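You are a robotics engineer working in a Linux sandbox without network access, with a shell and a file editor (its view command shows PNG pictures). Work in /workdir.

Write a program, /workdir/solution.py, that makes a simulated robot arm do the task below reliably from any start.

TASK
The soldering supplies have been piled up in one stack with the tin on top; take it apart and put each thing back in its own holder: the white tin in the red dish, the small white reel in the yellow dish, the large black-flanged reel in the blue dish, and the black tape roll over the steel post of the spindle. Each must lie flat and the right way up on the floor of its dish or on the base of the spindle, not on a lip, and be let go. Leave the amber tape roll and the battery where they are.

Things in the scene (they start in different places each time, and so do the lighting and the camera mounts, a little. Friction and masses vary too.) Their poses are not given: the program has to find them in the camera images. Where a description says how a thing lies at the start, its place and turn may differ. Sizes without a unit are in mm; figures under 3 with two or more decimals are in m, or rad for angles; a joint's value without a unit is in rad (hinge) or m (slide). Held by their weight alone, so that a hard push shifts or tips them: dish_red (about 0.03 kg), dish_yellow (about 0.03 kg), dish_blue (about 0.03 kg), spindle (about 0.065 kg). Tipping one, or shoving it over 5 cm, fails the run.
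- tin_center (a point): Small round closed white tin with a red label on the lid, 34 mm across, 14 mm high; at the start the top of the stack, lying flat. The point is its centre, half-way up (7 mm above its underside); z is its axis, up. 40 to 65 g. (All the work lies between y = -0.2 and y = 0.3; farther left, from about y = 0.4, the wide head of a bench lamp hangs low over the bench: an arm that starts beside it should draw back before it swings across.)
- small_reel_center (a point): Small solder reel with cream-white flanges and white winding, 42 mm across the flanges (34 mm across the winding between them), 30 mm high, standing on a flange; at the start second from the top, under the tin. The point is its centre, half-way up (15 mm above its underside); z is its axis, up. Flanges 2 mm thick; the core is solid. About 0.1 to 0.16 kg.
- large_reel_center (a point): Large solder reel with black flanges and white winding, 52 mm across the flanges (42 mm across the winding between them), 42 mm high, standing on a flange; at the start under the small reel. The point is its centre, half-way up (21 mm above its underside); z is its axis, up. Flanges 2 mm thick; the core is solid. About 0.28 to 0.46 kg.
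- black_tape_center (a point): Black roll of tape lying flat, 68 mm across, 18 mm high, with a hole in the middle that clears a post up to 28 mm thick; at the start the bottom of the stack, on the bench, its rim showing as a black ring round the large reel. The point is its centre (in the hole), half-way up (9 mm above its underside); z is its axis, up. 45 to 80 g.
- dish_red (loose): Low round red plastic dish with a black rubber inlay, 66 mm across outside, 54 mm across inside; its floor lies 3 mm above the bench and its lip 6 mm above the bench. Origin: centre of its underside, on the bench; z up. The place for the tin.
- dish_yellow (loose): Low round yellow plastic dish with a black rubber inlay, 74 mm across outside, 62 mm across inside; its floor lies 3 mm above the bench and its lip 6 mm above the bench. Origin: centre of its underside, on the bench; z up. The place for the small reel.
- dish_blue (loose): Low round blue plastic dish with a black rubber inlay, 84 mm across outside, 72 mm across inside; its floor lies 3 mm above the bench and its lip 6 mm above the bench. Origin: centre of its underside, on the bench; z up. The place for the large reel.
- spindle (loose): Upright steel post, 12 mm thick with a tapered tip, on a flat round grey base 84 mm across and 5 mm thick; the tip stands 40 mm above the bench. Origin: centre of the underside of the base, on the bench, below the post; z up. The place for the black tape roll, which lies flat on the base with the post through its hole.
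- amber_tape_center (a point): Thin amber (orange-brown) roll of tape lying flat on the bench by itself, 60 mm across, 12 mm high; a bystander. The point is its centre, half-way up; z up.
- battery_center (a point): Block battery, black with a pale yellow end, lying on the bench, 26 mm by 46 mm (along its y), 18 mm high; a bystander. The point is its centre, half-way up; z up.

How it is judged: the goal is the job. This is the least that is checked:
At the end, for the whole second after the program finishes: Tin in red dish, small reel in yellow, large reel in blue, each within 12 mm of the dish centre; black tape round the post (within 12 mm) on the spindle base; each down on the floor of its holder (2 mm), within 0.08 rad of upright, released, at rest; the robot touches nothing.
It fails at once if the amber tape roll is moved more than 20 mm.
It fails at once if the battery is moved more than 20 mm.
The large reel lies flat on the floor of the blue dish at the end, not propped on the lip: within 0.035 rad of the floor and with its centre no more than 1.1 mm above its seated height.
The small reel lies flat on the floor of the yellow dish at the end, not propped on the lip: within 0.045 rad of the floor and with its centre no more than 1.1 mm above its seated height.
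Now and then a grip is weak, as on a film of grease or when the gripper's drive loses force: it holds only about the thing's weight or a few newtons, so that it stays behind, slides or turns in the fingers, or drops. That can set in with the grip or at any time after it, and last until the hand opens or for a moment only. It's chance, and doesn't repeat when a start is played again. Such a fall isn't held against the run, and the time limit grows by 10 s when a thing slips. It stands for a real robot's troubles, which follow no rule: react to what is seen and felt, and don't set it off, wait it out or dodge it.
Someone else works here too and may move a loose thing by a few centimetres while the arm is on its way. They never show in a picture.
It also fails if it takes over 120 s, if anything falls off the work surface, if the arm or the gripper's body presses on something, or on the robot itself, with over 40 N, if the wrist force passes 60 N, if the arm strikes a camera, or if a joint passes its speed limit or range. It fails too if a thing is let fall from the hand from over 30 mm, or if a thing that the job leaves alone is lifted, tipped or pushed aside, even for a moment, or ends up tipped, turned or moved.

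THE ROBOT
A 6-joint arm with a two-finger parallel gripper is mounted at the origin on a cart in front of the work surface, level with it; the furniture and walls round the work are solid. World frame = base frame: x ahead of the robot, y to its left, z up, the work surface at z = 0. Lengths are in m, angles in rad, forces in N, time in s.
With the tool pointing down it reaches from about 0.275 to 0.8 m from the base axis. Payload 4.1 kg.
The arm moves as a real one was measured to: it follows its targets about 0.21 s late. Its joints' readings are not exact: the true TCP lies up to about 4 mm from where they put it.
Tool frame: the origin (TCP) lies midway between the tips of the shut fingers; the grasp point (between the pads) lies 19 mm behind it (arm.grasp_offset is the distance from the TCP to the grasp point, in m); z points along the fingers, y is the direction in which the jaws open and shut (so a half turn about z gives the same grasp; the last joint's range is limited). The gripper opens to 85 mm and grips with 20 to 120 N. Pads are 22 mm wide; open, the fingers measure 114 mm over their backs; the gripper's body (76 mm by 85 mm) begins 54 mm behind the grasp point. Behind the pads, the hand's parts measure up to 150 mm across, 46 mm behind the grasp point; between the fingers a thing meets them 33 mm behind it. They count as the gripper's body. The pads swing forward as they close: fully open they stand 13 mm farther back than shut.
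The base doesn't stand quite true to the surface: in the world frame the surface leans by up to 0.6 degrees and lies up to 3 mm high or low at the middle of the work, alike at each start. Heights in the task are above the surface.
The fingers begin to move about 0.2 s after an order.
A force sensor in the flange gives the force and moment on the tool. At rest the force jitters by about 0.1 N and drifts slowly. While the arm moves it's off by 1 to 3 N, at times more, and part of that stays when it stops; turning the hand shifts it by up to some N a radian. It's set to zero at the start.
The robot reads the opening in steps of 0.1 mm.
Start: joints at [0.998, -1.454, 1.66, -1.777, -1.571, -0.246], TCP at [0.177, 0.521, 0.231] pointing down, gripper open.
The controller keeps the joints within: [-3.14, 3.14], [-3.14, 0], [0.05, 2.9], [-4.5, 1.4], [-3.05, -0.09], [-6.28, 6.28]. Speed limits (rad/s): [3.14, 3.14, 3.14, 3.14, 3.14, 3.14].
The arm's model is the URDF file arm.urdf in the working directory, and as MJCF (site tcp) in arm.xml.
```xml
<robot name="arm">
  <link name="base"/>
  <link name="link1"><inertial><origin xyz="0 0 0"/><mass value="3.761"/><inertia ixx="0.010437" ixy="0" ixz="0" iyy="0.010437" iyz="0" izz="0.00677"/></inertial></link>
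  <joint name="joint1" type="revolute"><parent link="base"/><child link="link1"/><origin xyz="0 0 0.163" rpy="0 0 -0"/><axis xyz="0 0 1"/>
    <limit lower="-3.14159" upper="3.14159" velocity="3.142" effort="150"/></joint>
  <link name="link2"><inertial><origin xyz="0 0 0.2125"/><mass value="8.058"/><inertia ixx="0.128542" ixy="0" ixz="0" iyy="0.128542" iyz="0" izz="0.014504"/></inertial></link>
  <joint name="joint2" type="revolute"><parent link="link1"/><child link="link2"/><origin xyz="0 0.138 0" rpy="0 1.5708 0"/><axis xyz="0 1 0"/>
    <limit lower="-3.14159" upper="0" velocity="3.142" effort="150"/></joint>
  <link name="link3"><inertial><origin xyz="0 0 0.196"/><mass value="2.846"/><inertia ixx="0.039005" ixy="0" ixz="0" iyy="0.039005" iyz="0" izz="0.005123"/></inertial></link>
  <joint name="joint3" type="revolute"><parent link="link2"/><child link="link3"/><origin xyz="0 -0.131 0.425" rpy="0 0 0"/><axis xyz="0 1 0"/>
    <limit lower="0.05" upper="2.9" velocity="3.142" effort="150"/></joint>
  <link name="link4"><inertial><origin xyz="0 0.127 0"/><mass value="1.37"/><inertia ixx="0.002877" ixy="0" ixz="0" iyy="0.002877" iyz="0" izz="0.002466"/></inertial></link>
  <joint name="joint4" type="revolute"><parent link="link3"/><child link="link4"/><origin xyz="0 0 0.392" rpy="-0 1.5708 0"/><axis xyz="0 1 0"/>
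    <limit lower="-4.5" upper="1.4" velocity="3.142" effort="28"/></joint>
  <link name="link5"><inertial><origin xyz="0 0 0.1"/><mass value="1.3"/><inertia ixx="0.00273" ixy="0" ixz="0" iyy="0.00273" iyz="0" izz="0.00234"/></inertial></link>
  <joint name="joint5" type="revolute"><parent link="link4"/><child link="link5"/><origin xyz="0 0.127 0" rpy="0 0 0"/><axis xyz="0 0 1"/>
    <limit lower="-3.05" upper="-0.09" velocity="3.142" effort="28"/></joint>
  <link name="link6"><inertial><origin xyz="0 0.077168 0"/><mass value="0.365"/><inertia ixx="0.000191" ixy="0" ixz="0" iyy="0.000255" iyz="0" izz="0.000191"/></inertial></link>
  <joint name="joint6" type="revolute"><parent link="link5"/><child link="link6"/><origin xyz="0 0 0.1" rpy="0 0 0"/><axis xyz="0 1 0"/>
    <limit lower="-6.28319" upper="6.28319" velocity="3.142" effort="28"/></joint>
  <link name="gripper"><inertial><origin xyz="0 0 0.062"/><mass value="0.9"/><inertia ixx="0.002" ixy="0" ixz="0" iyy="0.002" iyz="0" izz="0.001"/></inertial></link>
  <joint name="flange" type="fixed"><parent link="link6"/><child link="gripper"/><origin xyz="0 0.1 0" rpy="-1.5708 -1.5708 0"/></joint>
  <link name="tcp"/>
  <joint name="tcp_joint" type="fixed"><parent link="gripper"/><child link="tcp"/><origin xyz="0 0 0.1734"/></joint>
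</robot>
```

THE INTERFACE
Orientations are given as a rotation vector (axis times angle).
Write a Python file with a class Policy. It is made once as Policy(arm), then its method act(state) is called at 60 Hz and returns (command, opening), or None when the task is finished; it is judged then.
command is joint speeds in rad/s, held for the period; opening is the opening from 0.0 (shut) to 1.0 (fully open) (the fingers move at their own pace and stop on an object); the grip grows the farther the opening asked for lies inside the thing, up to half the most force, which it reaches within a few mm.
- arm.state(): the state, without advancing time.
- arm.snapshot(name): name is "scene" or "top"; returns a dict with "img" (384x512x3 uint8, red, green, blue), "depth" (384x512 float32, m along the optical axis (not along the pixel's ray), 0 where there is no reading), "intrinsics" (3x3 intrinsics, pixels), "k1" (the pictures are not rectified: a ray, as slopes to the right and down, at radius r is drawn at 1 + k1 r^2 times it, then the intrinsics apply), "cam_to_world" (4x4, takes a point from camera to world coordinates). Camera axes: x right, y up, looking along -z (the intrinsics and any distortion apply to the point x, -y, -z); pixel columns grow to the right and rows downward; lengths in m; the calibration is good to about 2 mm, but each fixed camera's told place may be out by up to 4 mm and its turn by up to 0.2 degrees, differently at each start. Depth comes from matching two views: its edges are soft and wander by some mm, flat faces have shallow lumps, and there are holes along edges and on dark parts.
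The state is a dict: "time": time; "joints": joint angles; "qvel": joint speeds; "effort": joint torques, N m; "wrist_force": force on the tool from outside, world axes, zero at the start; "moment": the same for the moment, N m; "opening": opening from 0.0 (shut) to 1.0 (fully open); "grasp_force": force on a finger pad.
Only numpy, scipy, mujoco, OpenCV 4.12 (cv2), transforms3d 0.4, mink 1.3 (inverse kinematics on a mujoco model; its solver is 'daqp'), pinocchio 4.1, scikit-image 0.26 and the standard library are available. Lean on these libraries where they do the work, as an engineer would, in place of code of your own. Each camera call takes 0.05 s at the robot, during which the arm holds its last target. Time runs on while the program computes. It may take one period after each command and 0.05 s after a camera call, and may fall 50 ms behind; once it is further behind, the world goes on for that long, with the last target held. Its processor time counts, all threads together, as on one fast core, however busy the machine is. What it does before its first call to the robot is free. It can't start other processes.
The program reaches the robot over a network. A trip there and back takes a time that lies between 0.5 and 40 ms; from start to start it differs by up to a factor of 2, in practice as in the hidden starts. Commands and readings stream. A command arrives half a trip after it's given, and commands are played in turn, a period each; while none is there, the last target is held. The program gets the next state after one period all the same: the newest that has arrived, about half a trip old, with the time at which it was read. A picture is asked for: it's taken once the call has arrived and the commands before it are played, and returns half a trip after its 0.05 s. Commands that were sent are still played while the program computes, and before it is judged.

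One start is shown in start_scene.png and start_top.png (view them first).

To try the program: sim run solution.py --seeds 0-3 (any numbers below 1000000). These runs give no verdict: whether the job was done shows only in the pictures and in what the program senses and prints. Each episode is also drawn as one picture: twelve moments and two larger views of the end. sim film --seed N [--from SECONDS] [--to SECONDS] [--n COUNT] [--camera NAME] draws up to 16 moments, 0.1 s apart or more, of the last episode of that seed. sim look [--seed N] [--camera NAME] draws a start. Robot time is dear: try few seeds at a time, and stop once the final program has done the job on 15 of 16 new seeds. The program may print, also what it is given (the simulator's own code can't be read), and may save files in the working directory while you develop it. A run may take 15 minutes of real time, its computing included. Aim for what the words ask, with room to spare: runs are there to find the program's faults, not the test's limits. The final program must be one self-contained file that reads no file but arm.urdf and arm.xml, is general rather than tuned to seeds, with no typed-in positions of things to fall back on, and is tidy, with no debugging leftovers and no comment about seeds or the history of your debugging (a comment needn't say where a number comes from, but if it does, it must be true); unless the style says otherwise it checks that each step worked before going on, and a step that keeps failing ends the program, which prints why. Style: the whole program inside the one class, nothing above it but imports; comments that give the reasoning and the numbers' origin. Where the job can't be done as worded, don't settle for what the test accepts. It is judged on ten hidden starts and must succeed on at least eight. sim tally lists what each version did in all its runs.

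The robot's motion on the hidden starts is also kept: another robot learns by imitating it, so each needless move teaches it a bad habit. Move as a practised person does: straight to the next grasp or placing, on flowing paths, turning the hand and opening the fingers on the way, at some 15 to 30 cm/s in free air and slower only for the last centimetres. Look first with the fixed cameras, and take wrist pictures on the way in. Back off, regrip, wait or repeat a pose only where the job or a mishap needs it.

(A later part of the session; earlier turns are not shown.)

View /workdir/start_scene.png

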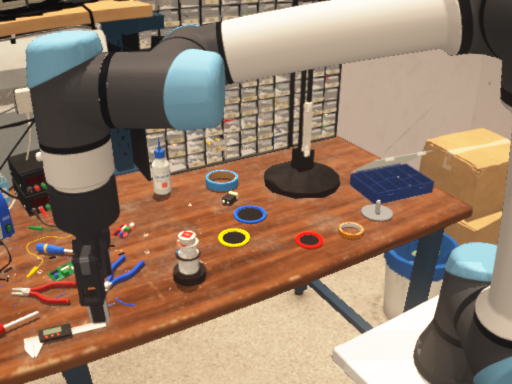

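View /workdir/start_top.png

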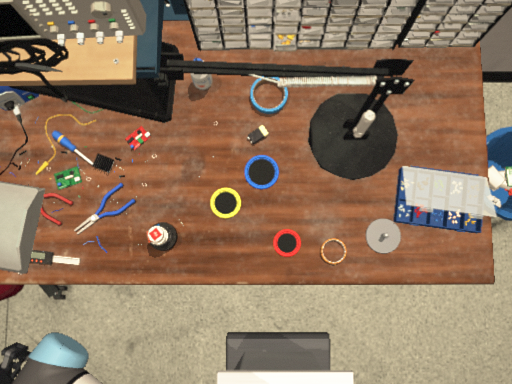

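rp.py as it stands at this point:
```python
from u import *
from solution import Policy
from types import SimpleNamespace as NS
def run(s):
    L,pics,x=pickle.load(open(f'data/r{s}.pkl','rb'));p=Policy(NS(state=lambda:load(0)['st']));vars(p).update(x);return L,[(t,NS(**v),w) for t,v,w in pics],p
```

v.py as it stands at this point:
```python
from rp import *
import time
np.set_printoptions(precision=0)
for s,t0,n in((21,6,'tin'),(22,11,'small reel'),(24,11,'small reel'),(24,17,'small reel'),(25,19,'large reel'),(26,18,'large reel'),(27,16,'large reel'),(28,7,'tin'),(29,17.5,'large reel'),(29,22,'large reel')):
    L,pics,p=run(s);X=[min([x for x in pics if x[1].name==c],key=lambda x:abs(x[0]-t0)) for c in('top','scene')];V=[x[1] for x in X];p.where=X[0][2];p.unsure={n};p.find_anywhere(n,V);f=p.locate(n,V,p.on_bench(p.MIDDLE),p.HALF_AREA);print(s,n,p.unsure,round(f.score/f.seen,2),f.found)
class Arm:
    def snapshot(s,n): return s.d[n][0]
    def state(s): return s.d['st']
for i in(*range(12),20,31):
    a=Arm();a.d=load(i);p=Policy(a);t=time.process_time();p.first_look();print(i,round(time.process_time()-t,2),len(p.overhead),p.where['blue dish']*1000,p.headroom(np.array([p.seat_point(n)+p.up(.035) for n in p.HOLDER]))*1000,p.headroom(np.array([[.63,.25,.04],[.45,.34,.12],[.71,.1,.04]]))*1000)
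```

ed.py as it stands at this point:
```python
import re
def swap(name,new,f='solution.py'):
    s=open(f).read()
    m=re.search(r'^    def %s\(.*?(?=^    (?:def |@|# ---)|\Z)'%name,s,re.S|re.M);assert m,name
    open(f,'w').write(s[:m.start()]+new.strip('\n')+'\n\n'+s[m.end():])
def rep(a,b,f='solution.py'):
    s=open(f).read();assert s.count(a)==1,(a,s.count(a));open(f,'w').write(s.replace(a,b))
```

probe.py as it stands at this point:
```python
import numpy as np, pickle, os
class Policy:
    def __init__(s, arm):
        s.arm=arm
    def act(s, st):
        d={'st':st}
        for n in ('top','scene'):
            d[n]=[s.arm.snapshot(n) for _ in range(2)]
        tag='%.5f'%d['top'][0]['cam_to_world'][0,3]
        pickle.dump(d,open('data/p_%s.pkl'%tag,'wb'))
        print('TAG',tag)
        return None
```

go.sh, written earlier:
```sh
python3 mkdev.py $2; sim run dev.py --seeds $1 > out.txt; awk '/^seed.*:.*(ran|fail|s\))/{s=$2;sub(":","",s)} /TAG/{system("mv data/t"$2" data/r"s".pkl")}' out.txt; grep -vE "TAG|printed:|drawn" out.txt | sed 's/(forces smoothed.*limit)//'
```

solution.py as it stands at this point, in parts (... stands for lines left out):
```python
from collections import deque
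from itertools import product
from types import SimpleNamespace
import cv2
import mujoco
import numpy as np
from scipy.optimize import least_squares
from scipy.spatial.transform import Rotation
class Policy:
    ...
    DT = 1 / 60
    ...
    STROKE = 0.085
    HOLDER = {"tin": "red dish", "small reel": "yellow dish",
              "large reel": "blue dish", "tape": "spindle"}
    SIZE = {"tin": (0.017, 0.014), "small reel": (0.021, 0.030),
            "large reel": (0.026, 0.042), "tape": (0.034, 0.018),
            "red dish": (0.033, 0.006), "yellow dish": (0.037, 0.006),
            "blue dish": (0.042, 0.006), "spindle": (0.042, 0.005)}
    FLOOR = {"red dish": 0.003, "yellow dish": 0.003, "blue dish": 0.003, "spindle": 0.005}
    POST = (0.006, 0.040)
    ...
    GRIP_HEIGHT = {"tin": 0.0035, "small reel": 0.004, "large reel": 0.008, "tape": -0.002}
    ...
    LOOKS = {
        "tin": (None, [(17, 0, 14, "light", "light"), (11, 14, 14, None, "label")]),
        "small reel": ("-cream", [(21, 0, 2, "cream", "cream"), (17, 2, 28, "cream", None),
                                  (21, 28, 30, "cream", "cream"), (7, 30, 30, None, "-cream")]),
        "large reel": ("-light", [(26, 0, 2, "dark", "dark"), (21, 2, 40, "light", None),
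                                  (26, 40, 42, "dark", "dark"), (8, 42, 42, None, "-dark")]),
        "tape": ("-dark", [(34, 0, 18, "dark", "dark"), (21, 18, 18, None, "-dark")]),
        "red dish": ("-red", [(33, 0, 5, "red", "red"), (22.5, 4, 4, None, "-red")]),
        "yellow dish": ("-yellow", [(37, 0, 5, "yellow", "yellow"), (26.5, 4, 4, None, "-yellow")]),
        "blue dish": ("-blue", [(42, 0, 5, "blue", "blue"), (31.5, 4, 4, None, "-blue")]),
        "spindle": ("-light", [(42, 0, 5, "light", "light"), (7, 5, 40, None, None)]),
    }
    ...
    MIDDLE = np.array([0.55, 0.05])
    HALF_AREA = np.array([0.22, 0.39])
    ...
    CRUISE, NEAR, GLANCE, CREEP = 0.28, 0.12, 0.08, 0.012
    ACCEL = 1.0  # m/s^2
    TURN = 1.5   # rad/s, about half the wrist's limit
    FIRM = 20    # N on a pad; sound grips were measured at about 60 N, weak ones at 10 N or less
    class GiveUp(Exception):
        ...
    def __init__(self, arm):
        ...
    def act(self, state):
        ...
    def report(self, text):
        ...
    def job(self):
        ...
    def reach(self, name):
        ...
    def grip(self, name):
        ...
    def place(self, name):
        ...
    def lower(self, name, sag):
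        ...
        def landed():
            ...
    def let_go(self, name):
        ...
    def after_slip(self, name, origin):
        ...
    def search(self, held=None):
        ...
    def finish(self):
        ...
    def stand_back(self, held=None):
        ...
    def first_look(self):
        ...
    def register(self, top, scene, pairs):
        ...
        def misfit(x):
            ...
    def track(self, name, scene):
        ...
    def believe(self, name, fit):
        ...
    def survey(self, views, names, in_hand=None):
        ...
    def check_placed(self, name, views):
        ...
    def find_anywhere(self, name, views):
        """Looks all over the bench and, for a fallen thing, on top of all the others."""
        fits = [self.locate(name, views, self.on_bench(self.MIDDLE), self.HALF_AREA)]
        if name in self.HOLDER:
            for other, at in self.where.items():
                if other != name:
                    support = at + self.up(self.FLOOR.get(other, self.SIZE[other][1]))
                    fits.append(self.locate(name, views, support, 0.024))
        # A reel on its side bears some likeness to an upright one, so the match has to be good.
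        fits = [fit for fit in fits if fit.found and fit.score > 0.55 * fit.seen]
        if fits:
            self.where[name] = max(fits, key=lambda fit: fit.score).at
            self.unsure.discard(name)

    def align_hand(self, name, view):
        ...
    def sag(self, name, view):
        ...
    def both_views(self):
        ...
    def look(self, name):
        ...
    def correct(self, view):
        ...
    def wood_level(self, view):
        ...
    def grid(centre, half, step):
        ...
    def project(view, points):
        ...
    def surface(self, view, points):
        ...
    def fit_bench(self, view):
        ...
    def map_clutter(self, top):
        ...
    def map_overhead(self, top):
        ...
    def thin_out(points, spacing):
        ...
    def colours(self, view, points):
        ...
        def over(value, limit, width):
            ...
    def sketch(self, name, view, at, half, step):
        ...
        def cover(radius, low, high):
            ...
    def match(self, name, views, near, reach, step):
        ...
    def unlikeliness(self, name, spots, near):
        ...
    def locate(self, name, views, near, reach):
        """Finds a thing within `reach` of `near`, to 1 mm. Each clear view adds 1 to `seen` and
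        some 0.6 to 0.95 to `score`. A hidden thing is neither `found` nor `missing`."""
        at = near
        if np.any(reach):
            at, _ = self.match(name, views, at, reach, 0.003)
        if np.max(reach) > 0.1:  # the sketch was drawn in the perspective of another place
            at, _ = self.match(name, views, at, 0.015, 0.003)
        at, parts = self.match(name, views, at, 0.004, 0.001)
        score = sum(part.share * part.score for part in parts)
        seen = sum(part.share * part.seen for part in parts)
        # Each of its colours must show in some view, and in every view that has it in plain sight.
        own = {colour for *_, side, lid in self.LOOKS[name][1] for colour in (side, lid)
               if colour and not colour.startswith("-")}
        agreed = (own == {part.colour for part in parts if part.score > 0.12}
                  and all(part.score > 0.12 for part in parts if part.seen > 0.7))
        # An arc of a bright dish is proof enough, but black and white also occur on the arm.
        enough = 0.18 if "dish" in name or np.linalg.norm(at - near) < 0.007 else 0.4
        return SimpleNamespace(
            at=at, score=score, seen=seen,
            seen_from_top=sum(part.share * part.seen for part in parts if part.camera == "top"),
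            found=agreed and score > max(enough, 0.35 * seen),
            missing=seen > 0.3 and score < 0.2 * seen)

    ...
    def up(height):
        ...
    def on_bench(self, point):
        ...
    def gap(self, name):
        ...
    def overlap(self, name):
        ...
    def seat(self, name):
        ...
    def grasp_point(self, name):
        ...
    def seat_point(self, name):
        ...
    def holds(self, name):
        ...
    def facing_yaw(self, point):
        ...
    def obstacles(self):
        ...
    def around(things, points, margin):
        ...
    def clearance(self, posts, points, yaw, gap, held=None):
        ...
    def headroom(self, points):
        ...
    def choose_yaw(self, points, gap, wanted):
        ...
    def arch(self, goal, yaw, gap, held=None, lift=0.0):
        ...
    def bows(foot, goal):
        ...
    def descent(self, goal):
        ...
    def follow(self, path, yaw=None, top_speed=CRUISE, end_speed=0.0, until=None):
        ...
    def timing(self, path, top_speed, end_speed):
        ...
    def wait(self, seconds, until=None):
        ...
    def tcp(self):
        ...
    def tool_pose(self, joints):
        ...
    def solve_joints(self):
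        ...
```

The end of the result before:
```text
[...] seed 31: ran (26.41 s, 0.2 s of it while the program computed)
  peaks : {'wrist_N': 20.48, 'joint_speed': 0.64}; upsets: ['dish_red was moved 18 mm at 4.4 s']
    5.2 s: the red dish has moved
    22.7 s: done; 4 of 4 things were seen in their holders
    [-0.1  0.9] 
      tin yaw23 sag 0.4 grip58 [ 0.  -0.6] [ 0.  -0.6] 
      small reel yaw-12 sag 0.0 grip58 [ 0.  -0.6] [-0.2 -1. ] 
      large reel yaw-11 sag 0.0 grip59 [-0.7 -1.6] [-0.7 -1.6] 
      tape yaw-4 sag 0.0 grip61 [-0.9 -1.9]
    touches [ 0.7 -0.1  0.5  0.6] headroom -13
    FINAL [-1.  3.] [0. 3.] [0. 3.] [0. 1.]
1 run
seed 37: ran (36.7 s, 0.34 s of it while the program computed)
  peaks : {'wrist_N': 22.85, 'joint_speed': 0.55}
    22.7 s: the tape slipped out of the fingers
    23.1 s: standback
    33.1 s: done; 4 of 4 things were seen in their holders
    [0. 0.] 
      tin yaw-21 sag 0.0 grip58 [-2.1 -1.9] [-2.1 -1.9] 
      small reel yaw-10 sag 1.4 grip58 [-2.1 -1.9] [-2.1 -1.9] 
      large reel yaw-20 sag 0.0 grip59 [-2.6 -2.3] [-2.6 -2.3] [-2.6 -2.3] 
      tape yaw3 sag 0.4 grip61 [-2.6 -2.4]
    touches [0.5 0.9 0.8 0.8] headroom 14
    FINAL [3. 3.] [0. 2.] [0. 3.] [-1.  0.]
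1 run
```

```bash
cd /workdir; cat > v.py <<'E'
from rp import *
np.set_printoptions(precision=0)
for s,t0,n in((21,6,'tin'),(22,11,'small reel'),(24,11,'small reel'),(23,26,'large reel'),(25,19,'large reel'),(27,16,'large reel'),(29,17.5,'large reel'),(29,22,'large reel'),(37,25.5,'tape')):
    L,pics,p=run(s);X=[min([x for x in pics if x[1].name==c],key=lambda x:abs(x[0]-t0)) for c in('top','scene')];V=[x[1] for x in X];p.where=X[0][2];f=p.locate(n,V,p.on_bench(p.MIDDLE),p.HALF_AREA);print(s,n,[(x.camera,x.colour,'%.2f/%.2f'%(x.score,x.seen)) for x in p.match(n,V,f.at,0,.001)[1]])
L,pics,p=run(31);h=p.headroom(L[:,4:7]);k=h.argmin();print(L[k,0],L[k,4:7]*1000);o=p.overhead;print(o[(np.linalg.norm(o[:,:2]-L[k,4:6],axis=1)<.055)]*1000)
print(np.c_[L[:,0]*10,L[:,4:7]*1000,h*1000][h<.015][::6])
R=[cv2.resize(v.img[:230,100:330],None,fx=3,fy=3,interpolation=2) for t,v,w in pics if v.name=='scene' and v.tcp[0]>.65];cv2.imwrite('a.png',np.hstack(R)[...,::-1])
E
python3 v.py
```

View /workdir/a.png

```text
21 tin [('top', 'light', '0.83/1.00'), ('top', 'label', '0.73/1.00'), ('scene', 'light', '0.87/1.00'), ('scene', 'label', '0.78/1.00')]
22 small reel [('top', 'cream', '0.85/1.00'), ('scene', 'cream', '0.80/0.89')]
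24 small reel [('top', 'cream', '0.44/1.00'), ('scene', 'cream', '0.61/1.00')]
23 large reel [('top', 'dark', '0.89/1.00'), ('scene', 'dark', '0.80/0.97'), ('scene', 'light', '0.53/1.00')]
25 large reel [('top', 'dark', '0.81/0.99'), ('scene', 'dark', '0.51/0.67'), ('scene', 'light', '0.85/0.99')]
27 large reel [('top', 'dark', '0.83/1.00'), ('scene', 'dark', '0.66/0.86'), ('scene', 'light', '0.77/0.89')]
29 large reel [('top', 'dark', '0.91/1.00'), ('scene', 'dark', '0.35/1.00'), ('scene', 'light', '0.60/0.99')]
29 large reel [('top', 'dark', '0.91/1.00'), ('scene', 'dark', '0.35/1.00'), ('scene', 'light', '0.60/0.96')]
37 tape [('top', 'dark', '0.85/1.00'), ('scene', 'dark', '0.75/1.00')]
11.2083 [707. 109.  45.]
[[749.  80. 366.]
 [734.  84. 366.]
 [738. 100. 366.]
 [750. 104. 364.]
 [736. 116. 370.]
 [748. 116. 370.]
 [737. 128. 367.]
 [743. 148. 364.]
 [729.  68. 378.]
 [730.  84. 386.]
 [733. 103. 387.]
 [745. 100. 377.]
 [746. 119. 374.]
 [735. 131. 384.]
 [744. 131. 381.]
 [738. 143. 375.]
 [746. 146. 385.]
 [726.  69. 396.]
 [729.  80. 389.]
 [730.  84. 395.]
 [733. 100. 388.]
 [732. 115. 391.]
 [734. 130. 395.]
 [740. 146. 391.]
 [744. 150. 391.]]
[[109. 671.  91.  67.  14.]
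 [111. 698. 104.  55.  -5.]
 [112. 705. 108.  48. -13.]
 [113. 709. 109.  41. -10.]
 [114. 710. 110.  32.  -2.]
 [115. 711. 110.  23.   6.]
 [116. 711. 110.  17.  12.]
 [126. 711. 110.  14.  14.]
 [126. 711. 110.  25.   4.]
 [128. 708. 109.  37.  -6.]
 [128. 698. 105.  48.  -6.]
 [130. 681.  96.  56.   5.]]
```

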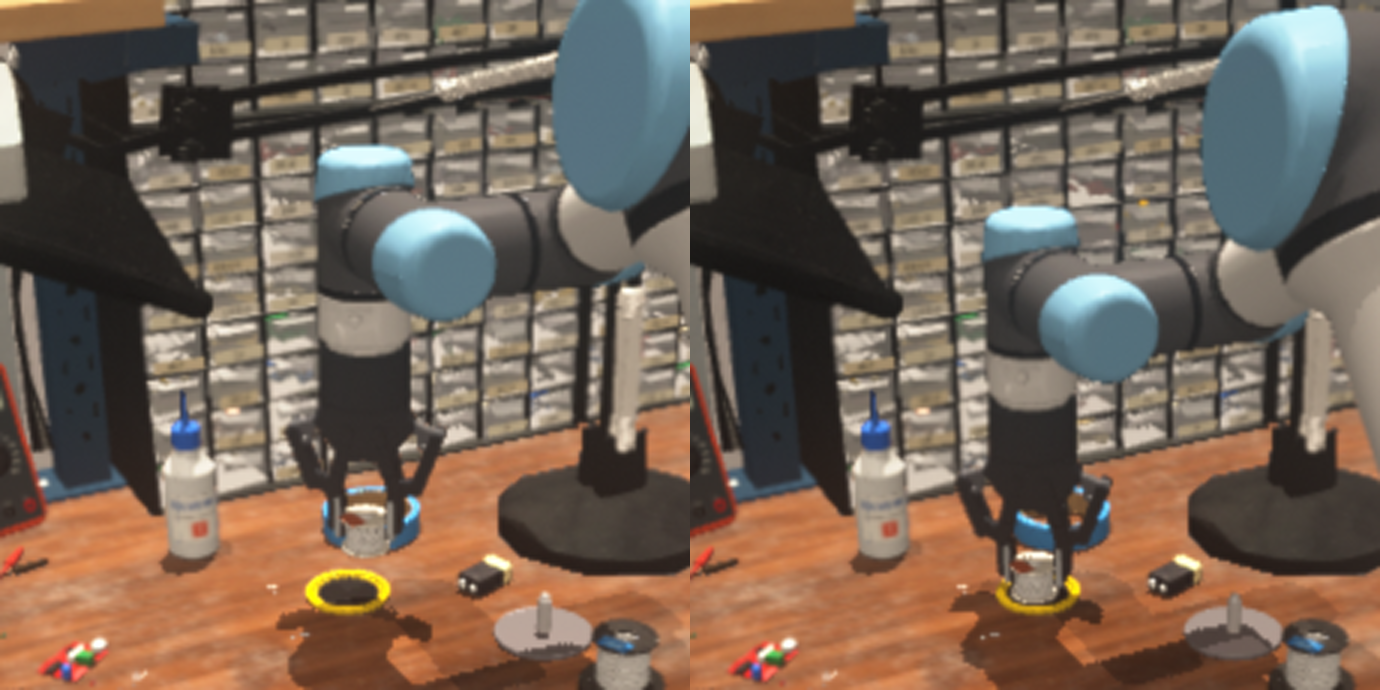

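```bash
cd /workdir; cat > e6.py <<'E'
from ed import *
rep("if fit.found and fit.score > 0.55 * fit.seen]","if fit.found and fit.good]")
rep('''            missing=seen > 0.3''','''            good=score > 0.55 * seen and all(part.score > 0.4 for part in parts if part.seen > 0.9),
            missing=seen > 0.3''')
E
python3 e6.py; python3 -c "
from rp import *
np.set_printoptions(precision=1)
L=run(37)[0];k=(L[:,0]>22.2)&(L[:,0]<22.8);print((L[k][::2][:,[0,6,10,11]]*[1,1000,1,1]).T)"
rm pics/*; sim run solution.py --seeds 1000-1015 | grep -vE "printed:|drawn" | sed 's/(forces smoothed.*limit)//'
cat > fin.py <<'E'
import cv2,glob,numpy as np
F=sorted(glob.glob('pics/*.png'),key=lambda f:int(f[:-4].split('_')[-1]))
for out,(y0,y1,x0,x1) in(('a.png',(815,1015,135,485)),('b.png',(850,1050,750,1100))):
    R=[cv2.putText(cv2.imread(f)[y0:y1,x0:x1].copy(),f[:-4].split('_')[-1],(3,14),0,.5,(0,255,0)) for f in F]
    while len(R)%4:R.append(R[0]*0)
    cv2.imwrite(out,cv2.convertScaleAbs(cv2.resize(np.vstack([np.hstack(R[i:i+4]) for i in range(0,len(R),4)]),None,fx=1.4,fy=1.4,interpolation=2),alpha=1.5))
E
python3 fin.py
```

View /workdir/a.png

View /workdir/b.png

```text
[[22.3 22.3 22.4 22.4 22.4 22.4 22.5 22.5 22.6 22.6 22.6 22.6 22.7 22.7 22.8 22.8]
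 [-0.3 -0.3 -0.4 -0.5 -0.5 -0.2  0.6  2.1  4.1  6.6  9.3 12.2 15.1 18.1 20.9 23.6]
 [64.9 64.9 64.6 64.6 65.9 66.6 66.9 67.  67.  67.  66.7 64.7 60.  55.3 54.1 54. ]
 [61.5 61.6 67.2 67.1 25.3  8.3  3.   1.9  1.4  0.7  0.5  0.   0.   0.   0.   0. ]]
seed 1000: ran (26.09 s, 0.09 s of it while the program computed)
  peaks : {'wrist_N': 27.07, 'joint_speed': 0.44}; upsets: ['dish_red was moved 30 mm at 4.8 s']
    5.8 s: the red dish has moved
    24.6 s: done; 4 of 4 things were seen in their holders
seed 1001: ran (26.69 s, 0.09 s of it while the program computed)
  peaks : {'wrist_N': 23.58, 'joint_speed': 0.53}; upsets: ['dish_red was moved 31 mm at 3.5 s']
    25.4 s: done; 4 of 4 things were seen in their holders
seed 1002: ran (24.47 s, 0.09 s of it while the program computed)
  peaks : {'wrist_N': 23.85, 'joint_speed': 0.48}
    23.1 s: done; 4 of 4 things were seen in their holders
seed 1003: ran (23.87 s, 0.08 s of it while the program computed)
  peaks : {'wrist_N': 20.75, 'joint_speed': 0.47}; upsets: ['dish_red was moved 34 mm at 1.9 s']
    22.6 s: done; 4 of 4 things were seen in their holders
seed 1004: ran (21.52 s, 0.08 s of it while the program computed)
  peaks : {'wrist_N': 22.73, 'joint_speed': 0.49}; upsets: ['dish_red was moved 32 mm at 1.6 s']
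    20.2 s: done; 4 of 4 things were seen in their holders
seed 1005: ran (42.37 s, 0.28 s of it while the program computed)
  peaks : {'wrist_N': 19.27, 'joint_speed': 0.65}
    3.8 s: the tin slipped out of the fingers
    21.2 s: the spindle has moved
    22.7 s: the spindle has moved
    23.6 s: the tape met something well above the spindle's floor
    27.9 s: the spindle has moved
    29.4 s: the tin does not sit properly on the red dish
    31.9 s: the tape does not sit properly on the spindle
    41.0 s: done; 4 of 4 things were seen in their holders
seed 1006: ran (22.81 s, 0.09 s of it while the program computed)
  peaks : {'wrist_N': 20.81, 'joint_speed': 0.49}; upsets: ['dish_red was moved 27 mm at 2.0 s']
    21.5 s: done; 4 of 4 things were seen in their holders
seed 1007: ran (27.52 s, 0.08 s of it while the program computed)
  peaks : {'wrist_N': 17.75, 'joint_speed': 0.51}; upsets: ['dish_red was moved 19 mm at 2.4 s']
    20.6 s: the tape slipped out of the fingers
    26.2 s: done; 4 of 4 things were seen in their holders
seed 1008: ran (22.78 s, 0.09 s of it while the program computed)
  peaks : {'wrist_N': 23.9, 'joint_speed': 0.49}; upsets: ['dish_red was moved 19 mm at 4.4 s']
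    5.2 s: the red dish has moved
    21.5 s: done; 4 of 4 things were seen in their holders
seed 1009: ran (27.12 s, 0.09 s of it while the program computed)
  peaks : {'wrist_N': 21.94, 'joint_speed': 0.54}; upsets: ['dish_red was moved 32 mm at 3.0 s']
    25.8 s: done; 4 of 4 things were seen in their holders
seed 1010: ran (24.92 s, 0.08 s of it while the program computed)
  peaks : {'wrist_N': 18.9, 'joint_speed': 0.38}
    23.6 s: done; 4 of 4 things were seen in their holders
seed 1011: ran (23.18 s, 0.09 s of it while the program computed)
  peaks : {'wrist_N': 26.61, 'joint_speed': 0.49}; upsets: ['dish_red was moved 32 mm at 2.4 s']
    21.9 s: done; 4 of 4 things were seen in their holders
seed 1012: stopped at 5.12 s: the arm or the gripper's body pressed on something with over 40 N (arm wrist2 on black_lamp_c5) (5.12 s, 0.07 s of it while the program computed)
  peaks : {'wrist_N': 10.56, 'joint_speed': 0.51}
seed 1013: ran (26.27 s, 0.08 s of it while the program computed)
  peaks : {'wrist_N': 19.15, 'joint_speed': 0.52}; upsets: ['dish_red was moved 30 mm at 5.1 s']
    5.7 s: the red dish has moved
    24.9 s: done; 4 of 4 things were seen in their holders
seed 1014: ran (22.1 s, 0.08 s of it while the program computed)
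  peaks : {'wrist_N': 18.77, 'joint_speed': 0.5}
    20.8 s: done; 4 of 4 things were seen in their holders
seed 1015: ran (22.42 s, 0.09 s of it while the program computed)
  peaks : {'wrist_N': 28.98, 'joint_speed': 0.52}; upsets: ['dish_red was moved 29 mm at 2.3 s']
    21.1 s: done; 4 of 4 things were seen in their holders
16 run
```

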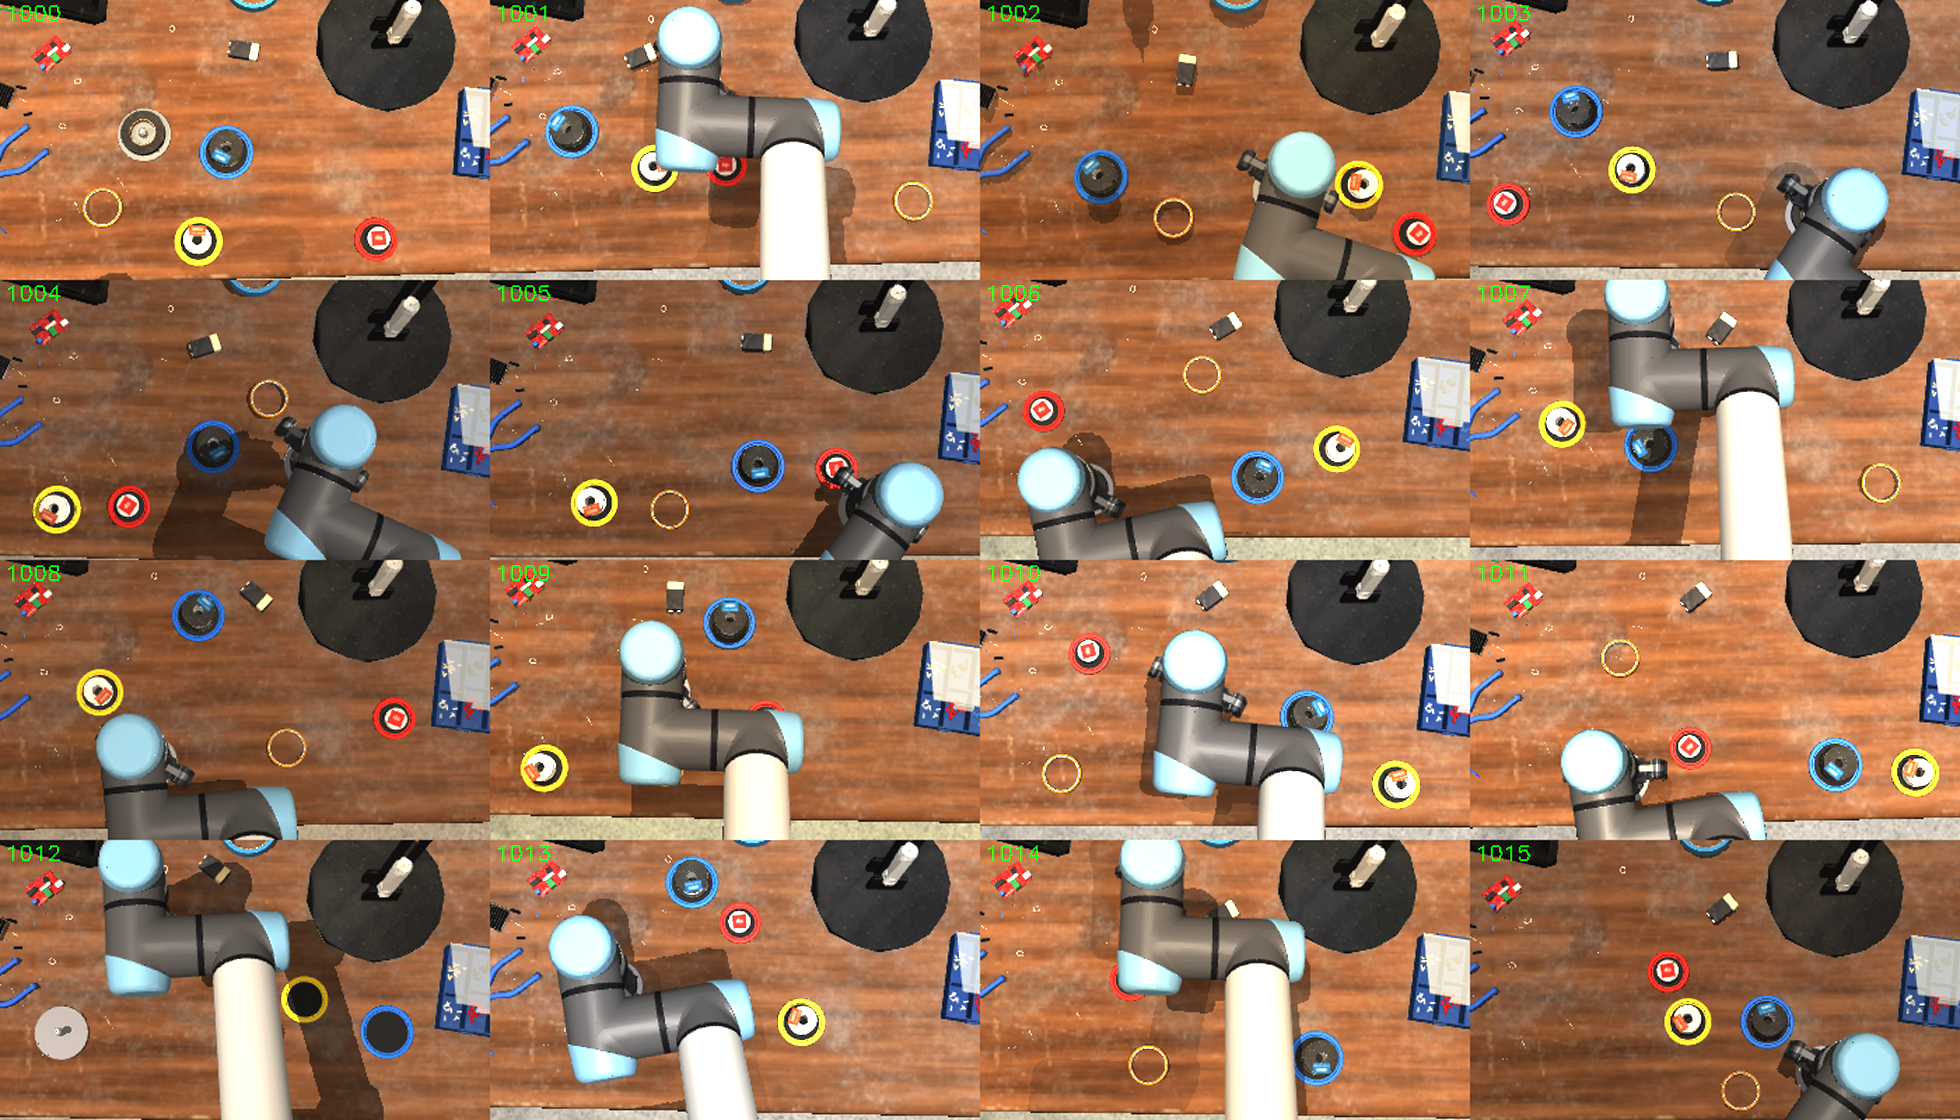

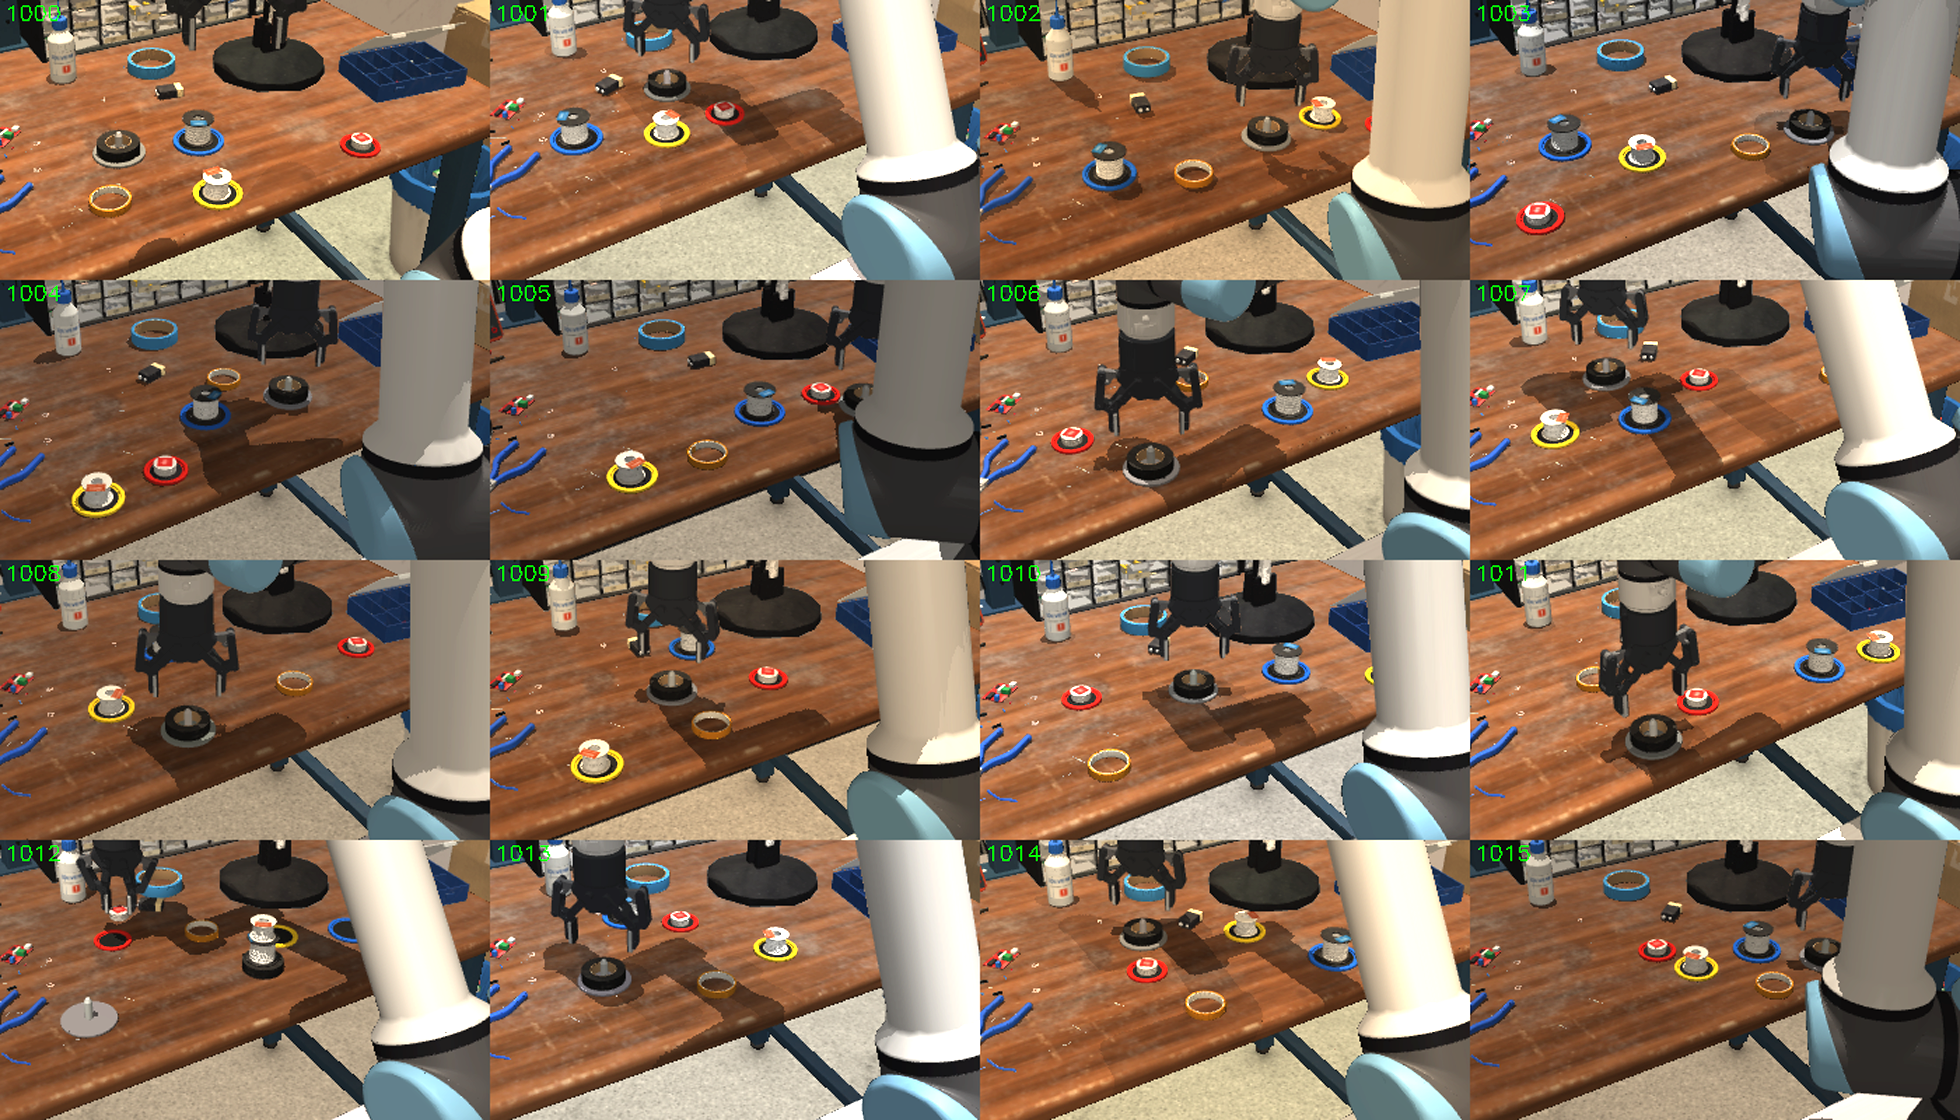

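```bash
cd /workdir; sim film --seed 1012 --from 4.8 --to 5.12 --n 4 --camera scene; sim run probe.py --seeds 1012 | grep TAG | awk '{system("mv data/p_"$NF".pkl data/s1012.pkl")}'; bash go.sh 1005; cat > v.py <<'E'
from rp import *
np.set_printoptions(precision=0)
class Arm:
    def snapshot(s,n): return s.d[n][0]
    def state(s): return s.d['st']
a=Arm();a.d=load(1012);p=Policy(a);p.first_look();p.target=p.grasp_point('tin');p.yaw=p.facing_yaw(p.target);p.where.pop('tin');s=p.seat_point('tin');print(s*1000)
P=p.arch(s+p.up(.035),p.yaw,.062,'tin',.0025)[40::2];print(np.c_[P,p.headroom(P),p.clearance(p.obstacles(),P,p.yaw,.062,'tin')]*1000)
o=p.overhead;o=o[np.linalg.norm(o[:,:2]-s[:2],axis=1)<.06];print(o[np.argsort(o[:,2])][:14].T*1000)
L,pics,p=run(1005);R=[]
for t,v,w in pics[2:]:
    if v.tcp[1]<-.1 and 'tape' not in w:
        p.where=w;f=p.locate('spindle',[v],w['spindle'],.07);print(round(t,1),v.name,w['spindle']*1000,f.at*1000,'%.2f %.2f'%(f.score,f.seen),f.found)
        G=p.grid(w['spindle'],.11,.0007);R.append(np.vstack([cv2.remap(v.img,p.project(v,G)[0],None,1),(np.dstack([p.colours(v,G)[0],*[p.colours(v,G)[2]['light']]*2])*255).astype('u1')]))
cv2.imwrite('a.png',np.hstack(R[:6])[...,::-1])
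E
python3 v.py; cp $(ls -t pics/*1012* | head -1) b.png; ls -t pics/*1012*
```

View /workdir/a.png

View /workdir/b.png

```text
picture: /workdir/pics/part_0_1012.png
seed 1005: ran (32.35 s, 0.23 s of it while the program computed)
  peaks : {'wrist_N': 22.49, 'joint_speed': 0.65}
    9.1 s: the small reel slipped out of the fingers
    9.5 s: standback
    23.0 s: the tape slipped out of the fingers
    28.6 s: done; 4 of 4 things were seen in their holders
    [-1.4  5.7] 
      tin yaw53 sag 0.0 grip59 [-1.4  5.7] [-1.4  5.7] [-1.4  5.7] 
      small reel yaw17 sag 0.0 grip59 [-1.4  5.7] [-1.9  4.7] 
      large reel yaw8 sag 0.0 grip60 [-1.9  4.7] [-1.9  4.4] [-1.9  4.4] 
      tape yaw37 sag 0.1 grip63 [-2.   3.4]
    touches [0.9 1.5 0.9 1.1] headroom 98
    FINAL [0. 0.] [0. 2.] [1. 0.] [0. 0.]
1 run
[670. 198.   6.]
[[561. 101.  94. 116.  43.]
 [571. 110.  91. 107.  47.]
 [582. 119.  88.  99.  52.]
 [592. 128.  85.  91.  64.]
 [602. 137.  82.  82.  61.]
 [612. 146.  78.  70.  57.]
 [621. 154.  75.  57.  54.]
 [629. 162.  72.  46.  51.]
 [637. 169.  69.  36.  48.]
 [645. 175.  66.  26.  45.]
 [651. 181.  62.  18.  41.]
 [657. 186.  59.  10.  38.]
 [661. 190.  56.   5.  35.]
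 [665. 194.  52.  -0.  36.]
 [668. 196.  49.  -3.  34.]
 [669. 198.  45.  -5.  35.]
 [670. 198.  41.  -6.  32.]]
[[696. 689. 684. 683. 682. 700. 684. 682. 700. 682. 698. 681. 685. 684.]
 [233. 232. 250. 236. 240. 235. 234. 238. 238. 251. 241. 241. 241. 249.]
 [229. 237. 241. 242. 247. 248. 255. 263. 263. 265. 268. 269. 270. 273.]]
26.5 scene [ 422. -151.    1.] [ 423. -151.    1.] 0.34 0.50 True
pics/part_0_1012.png
pics/film_81_1012.png
```

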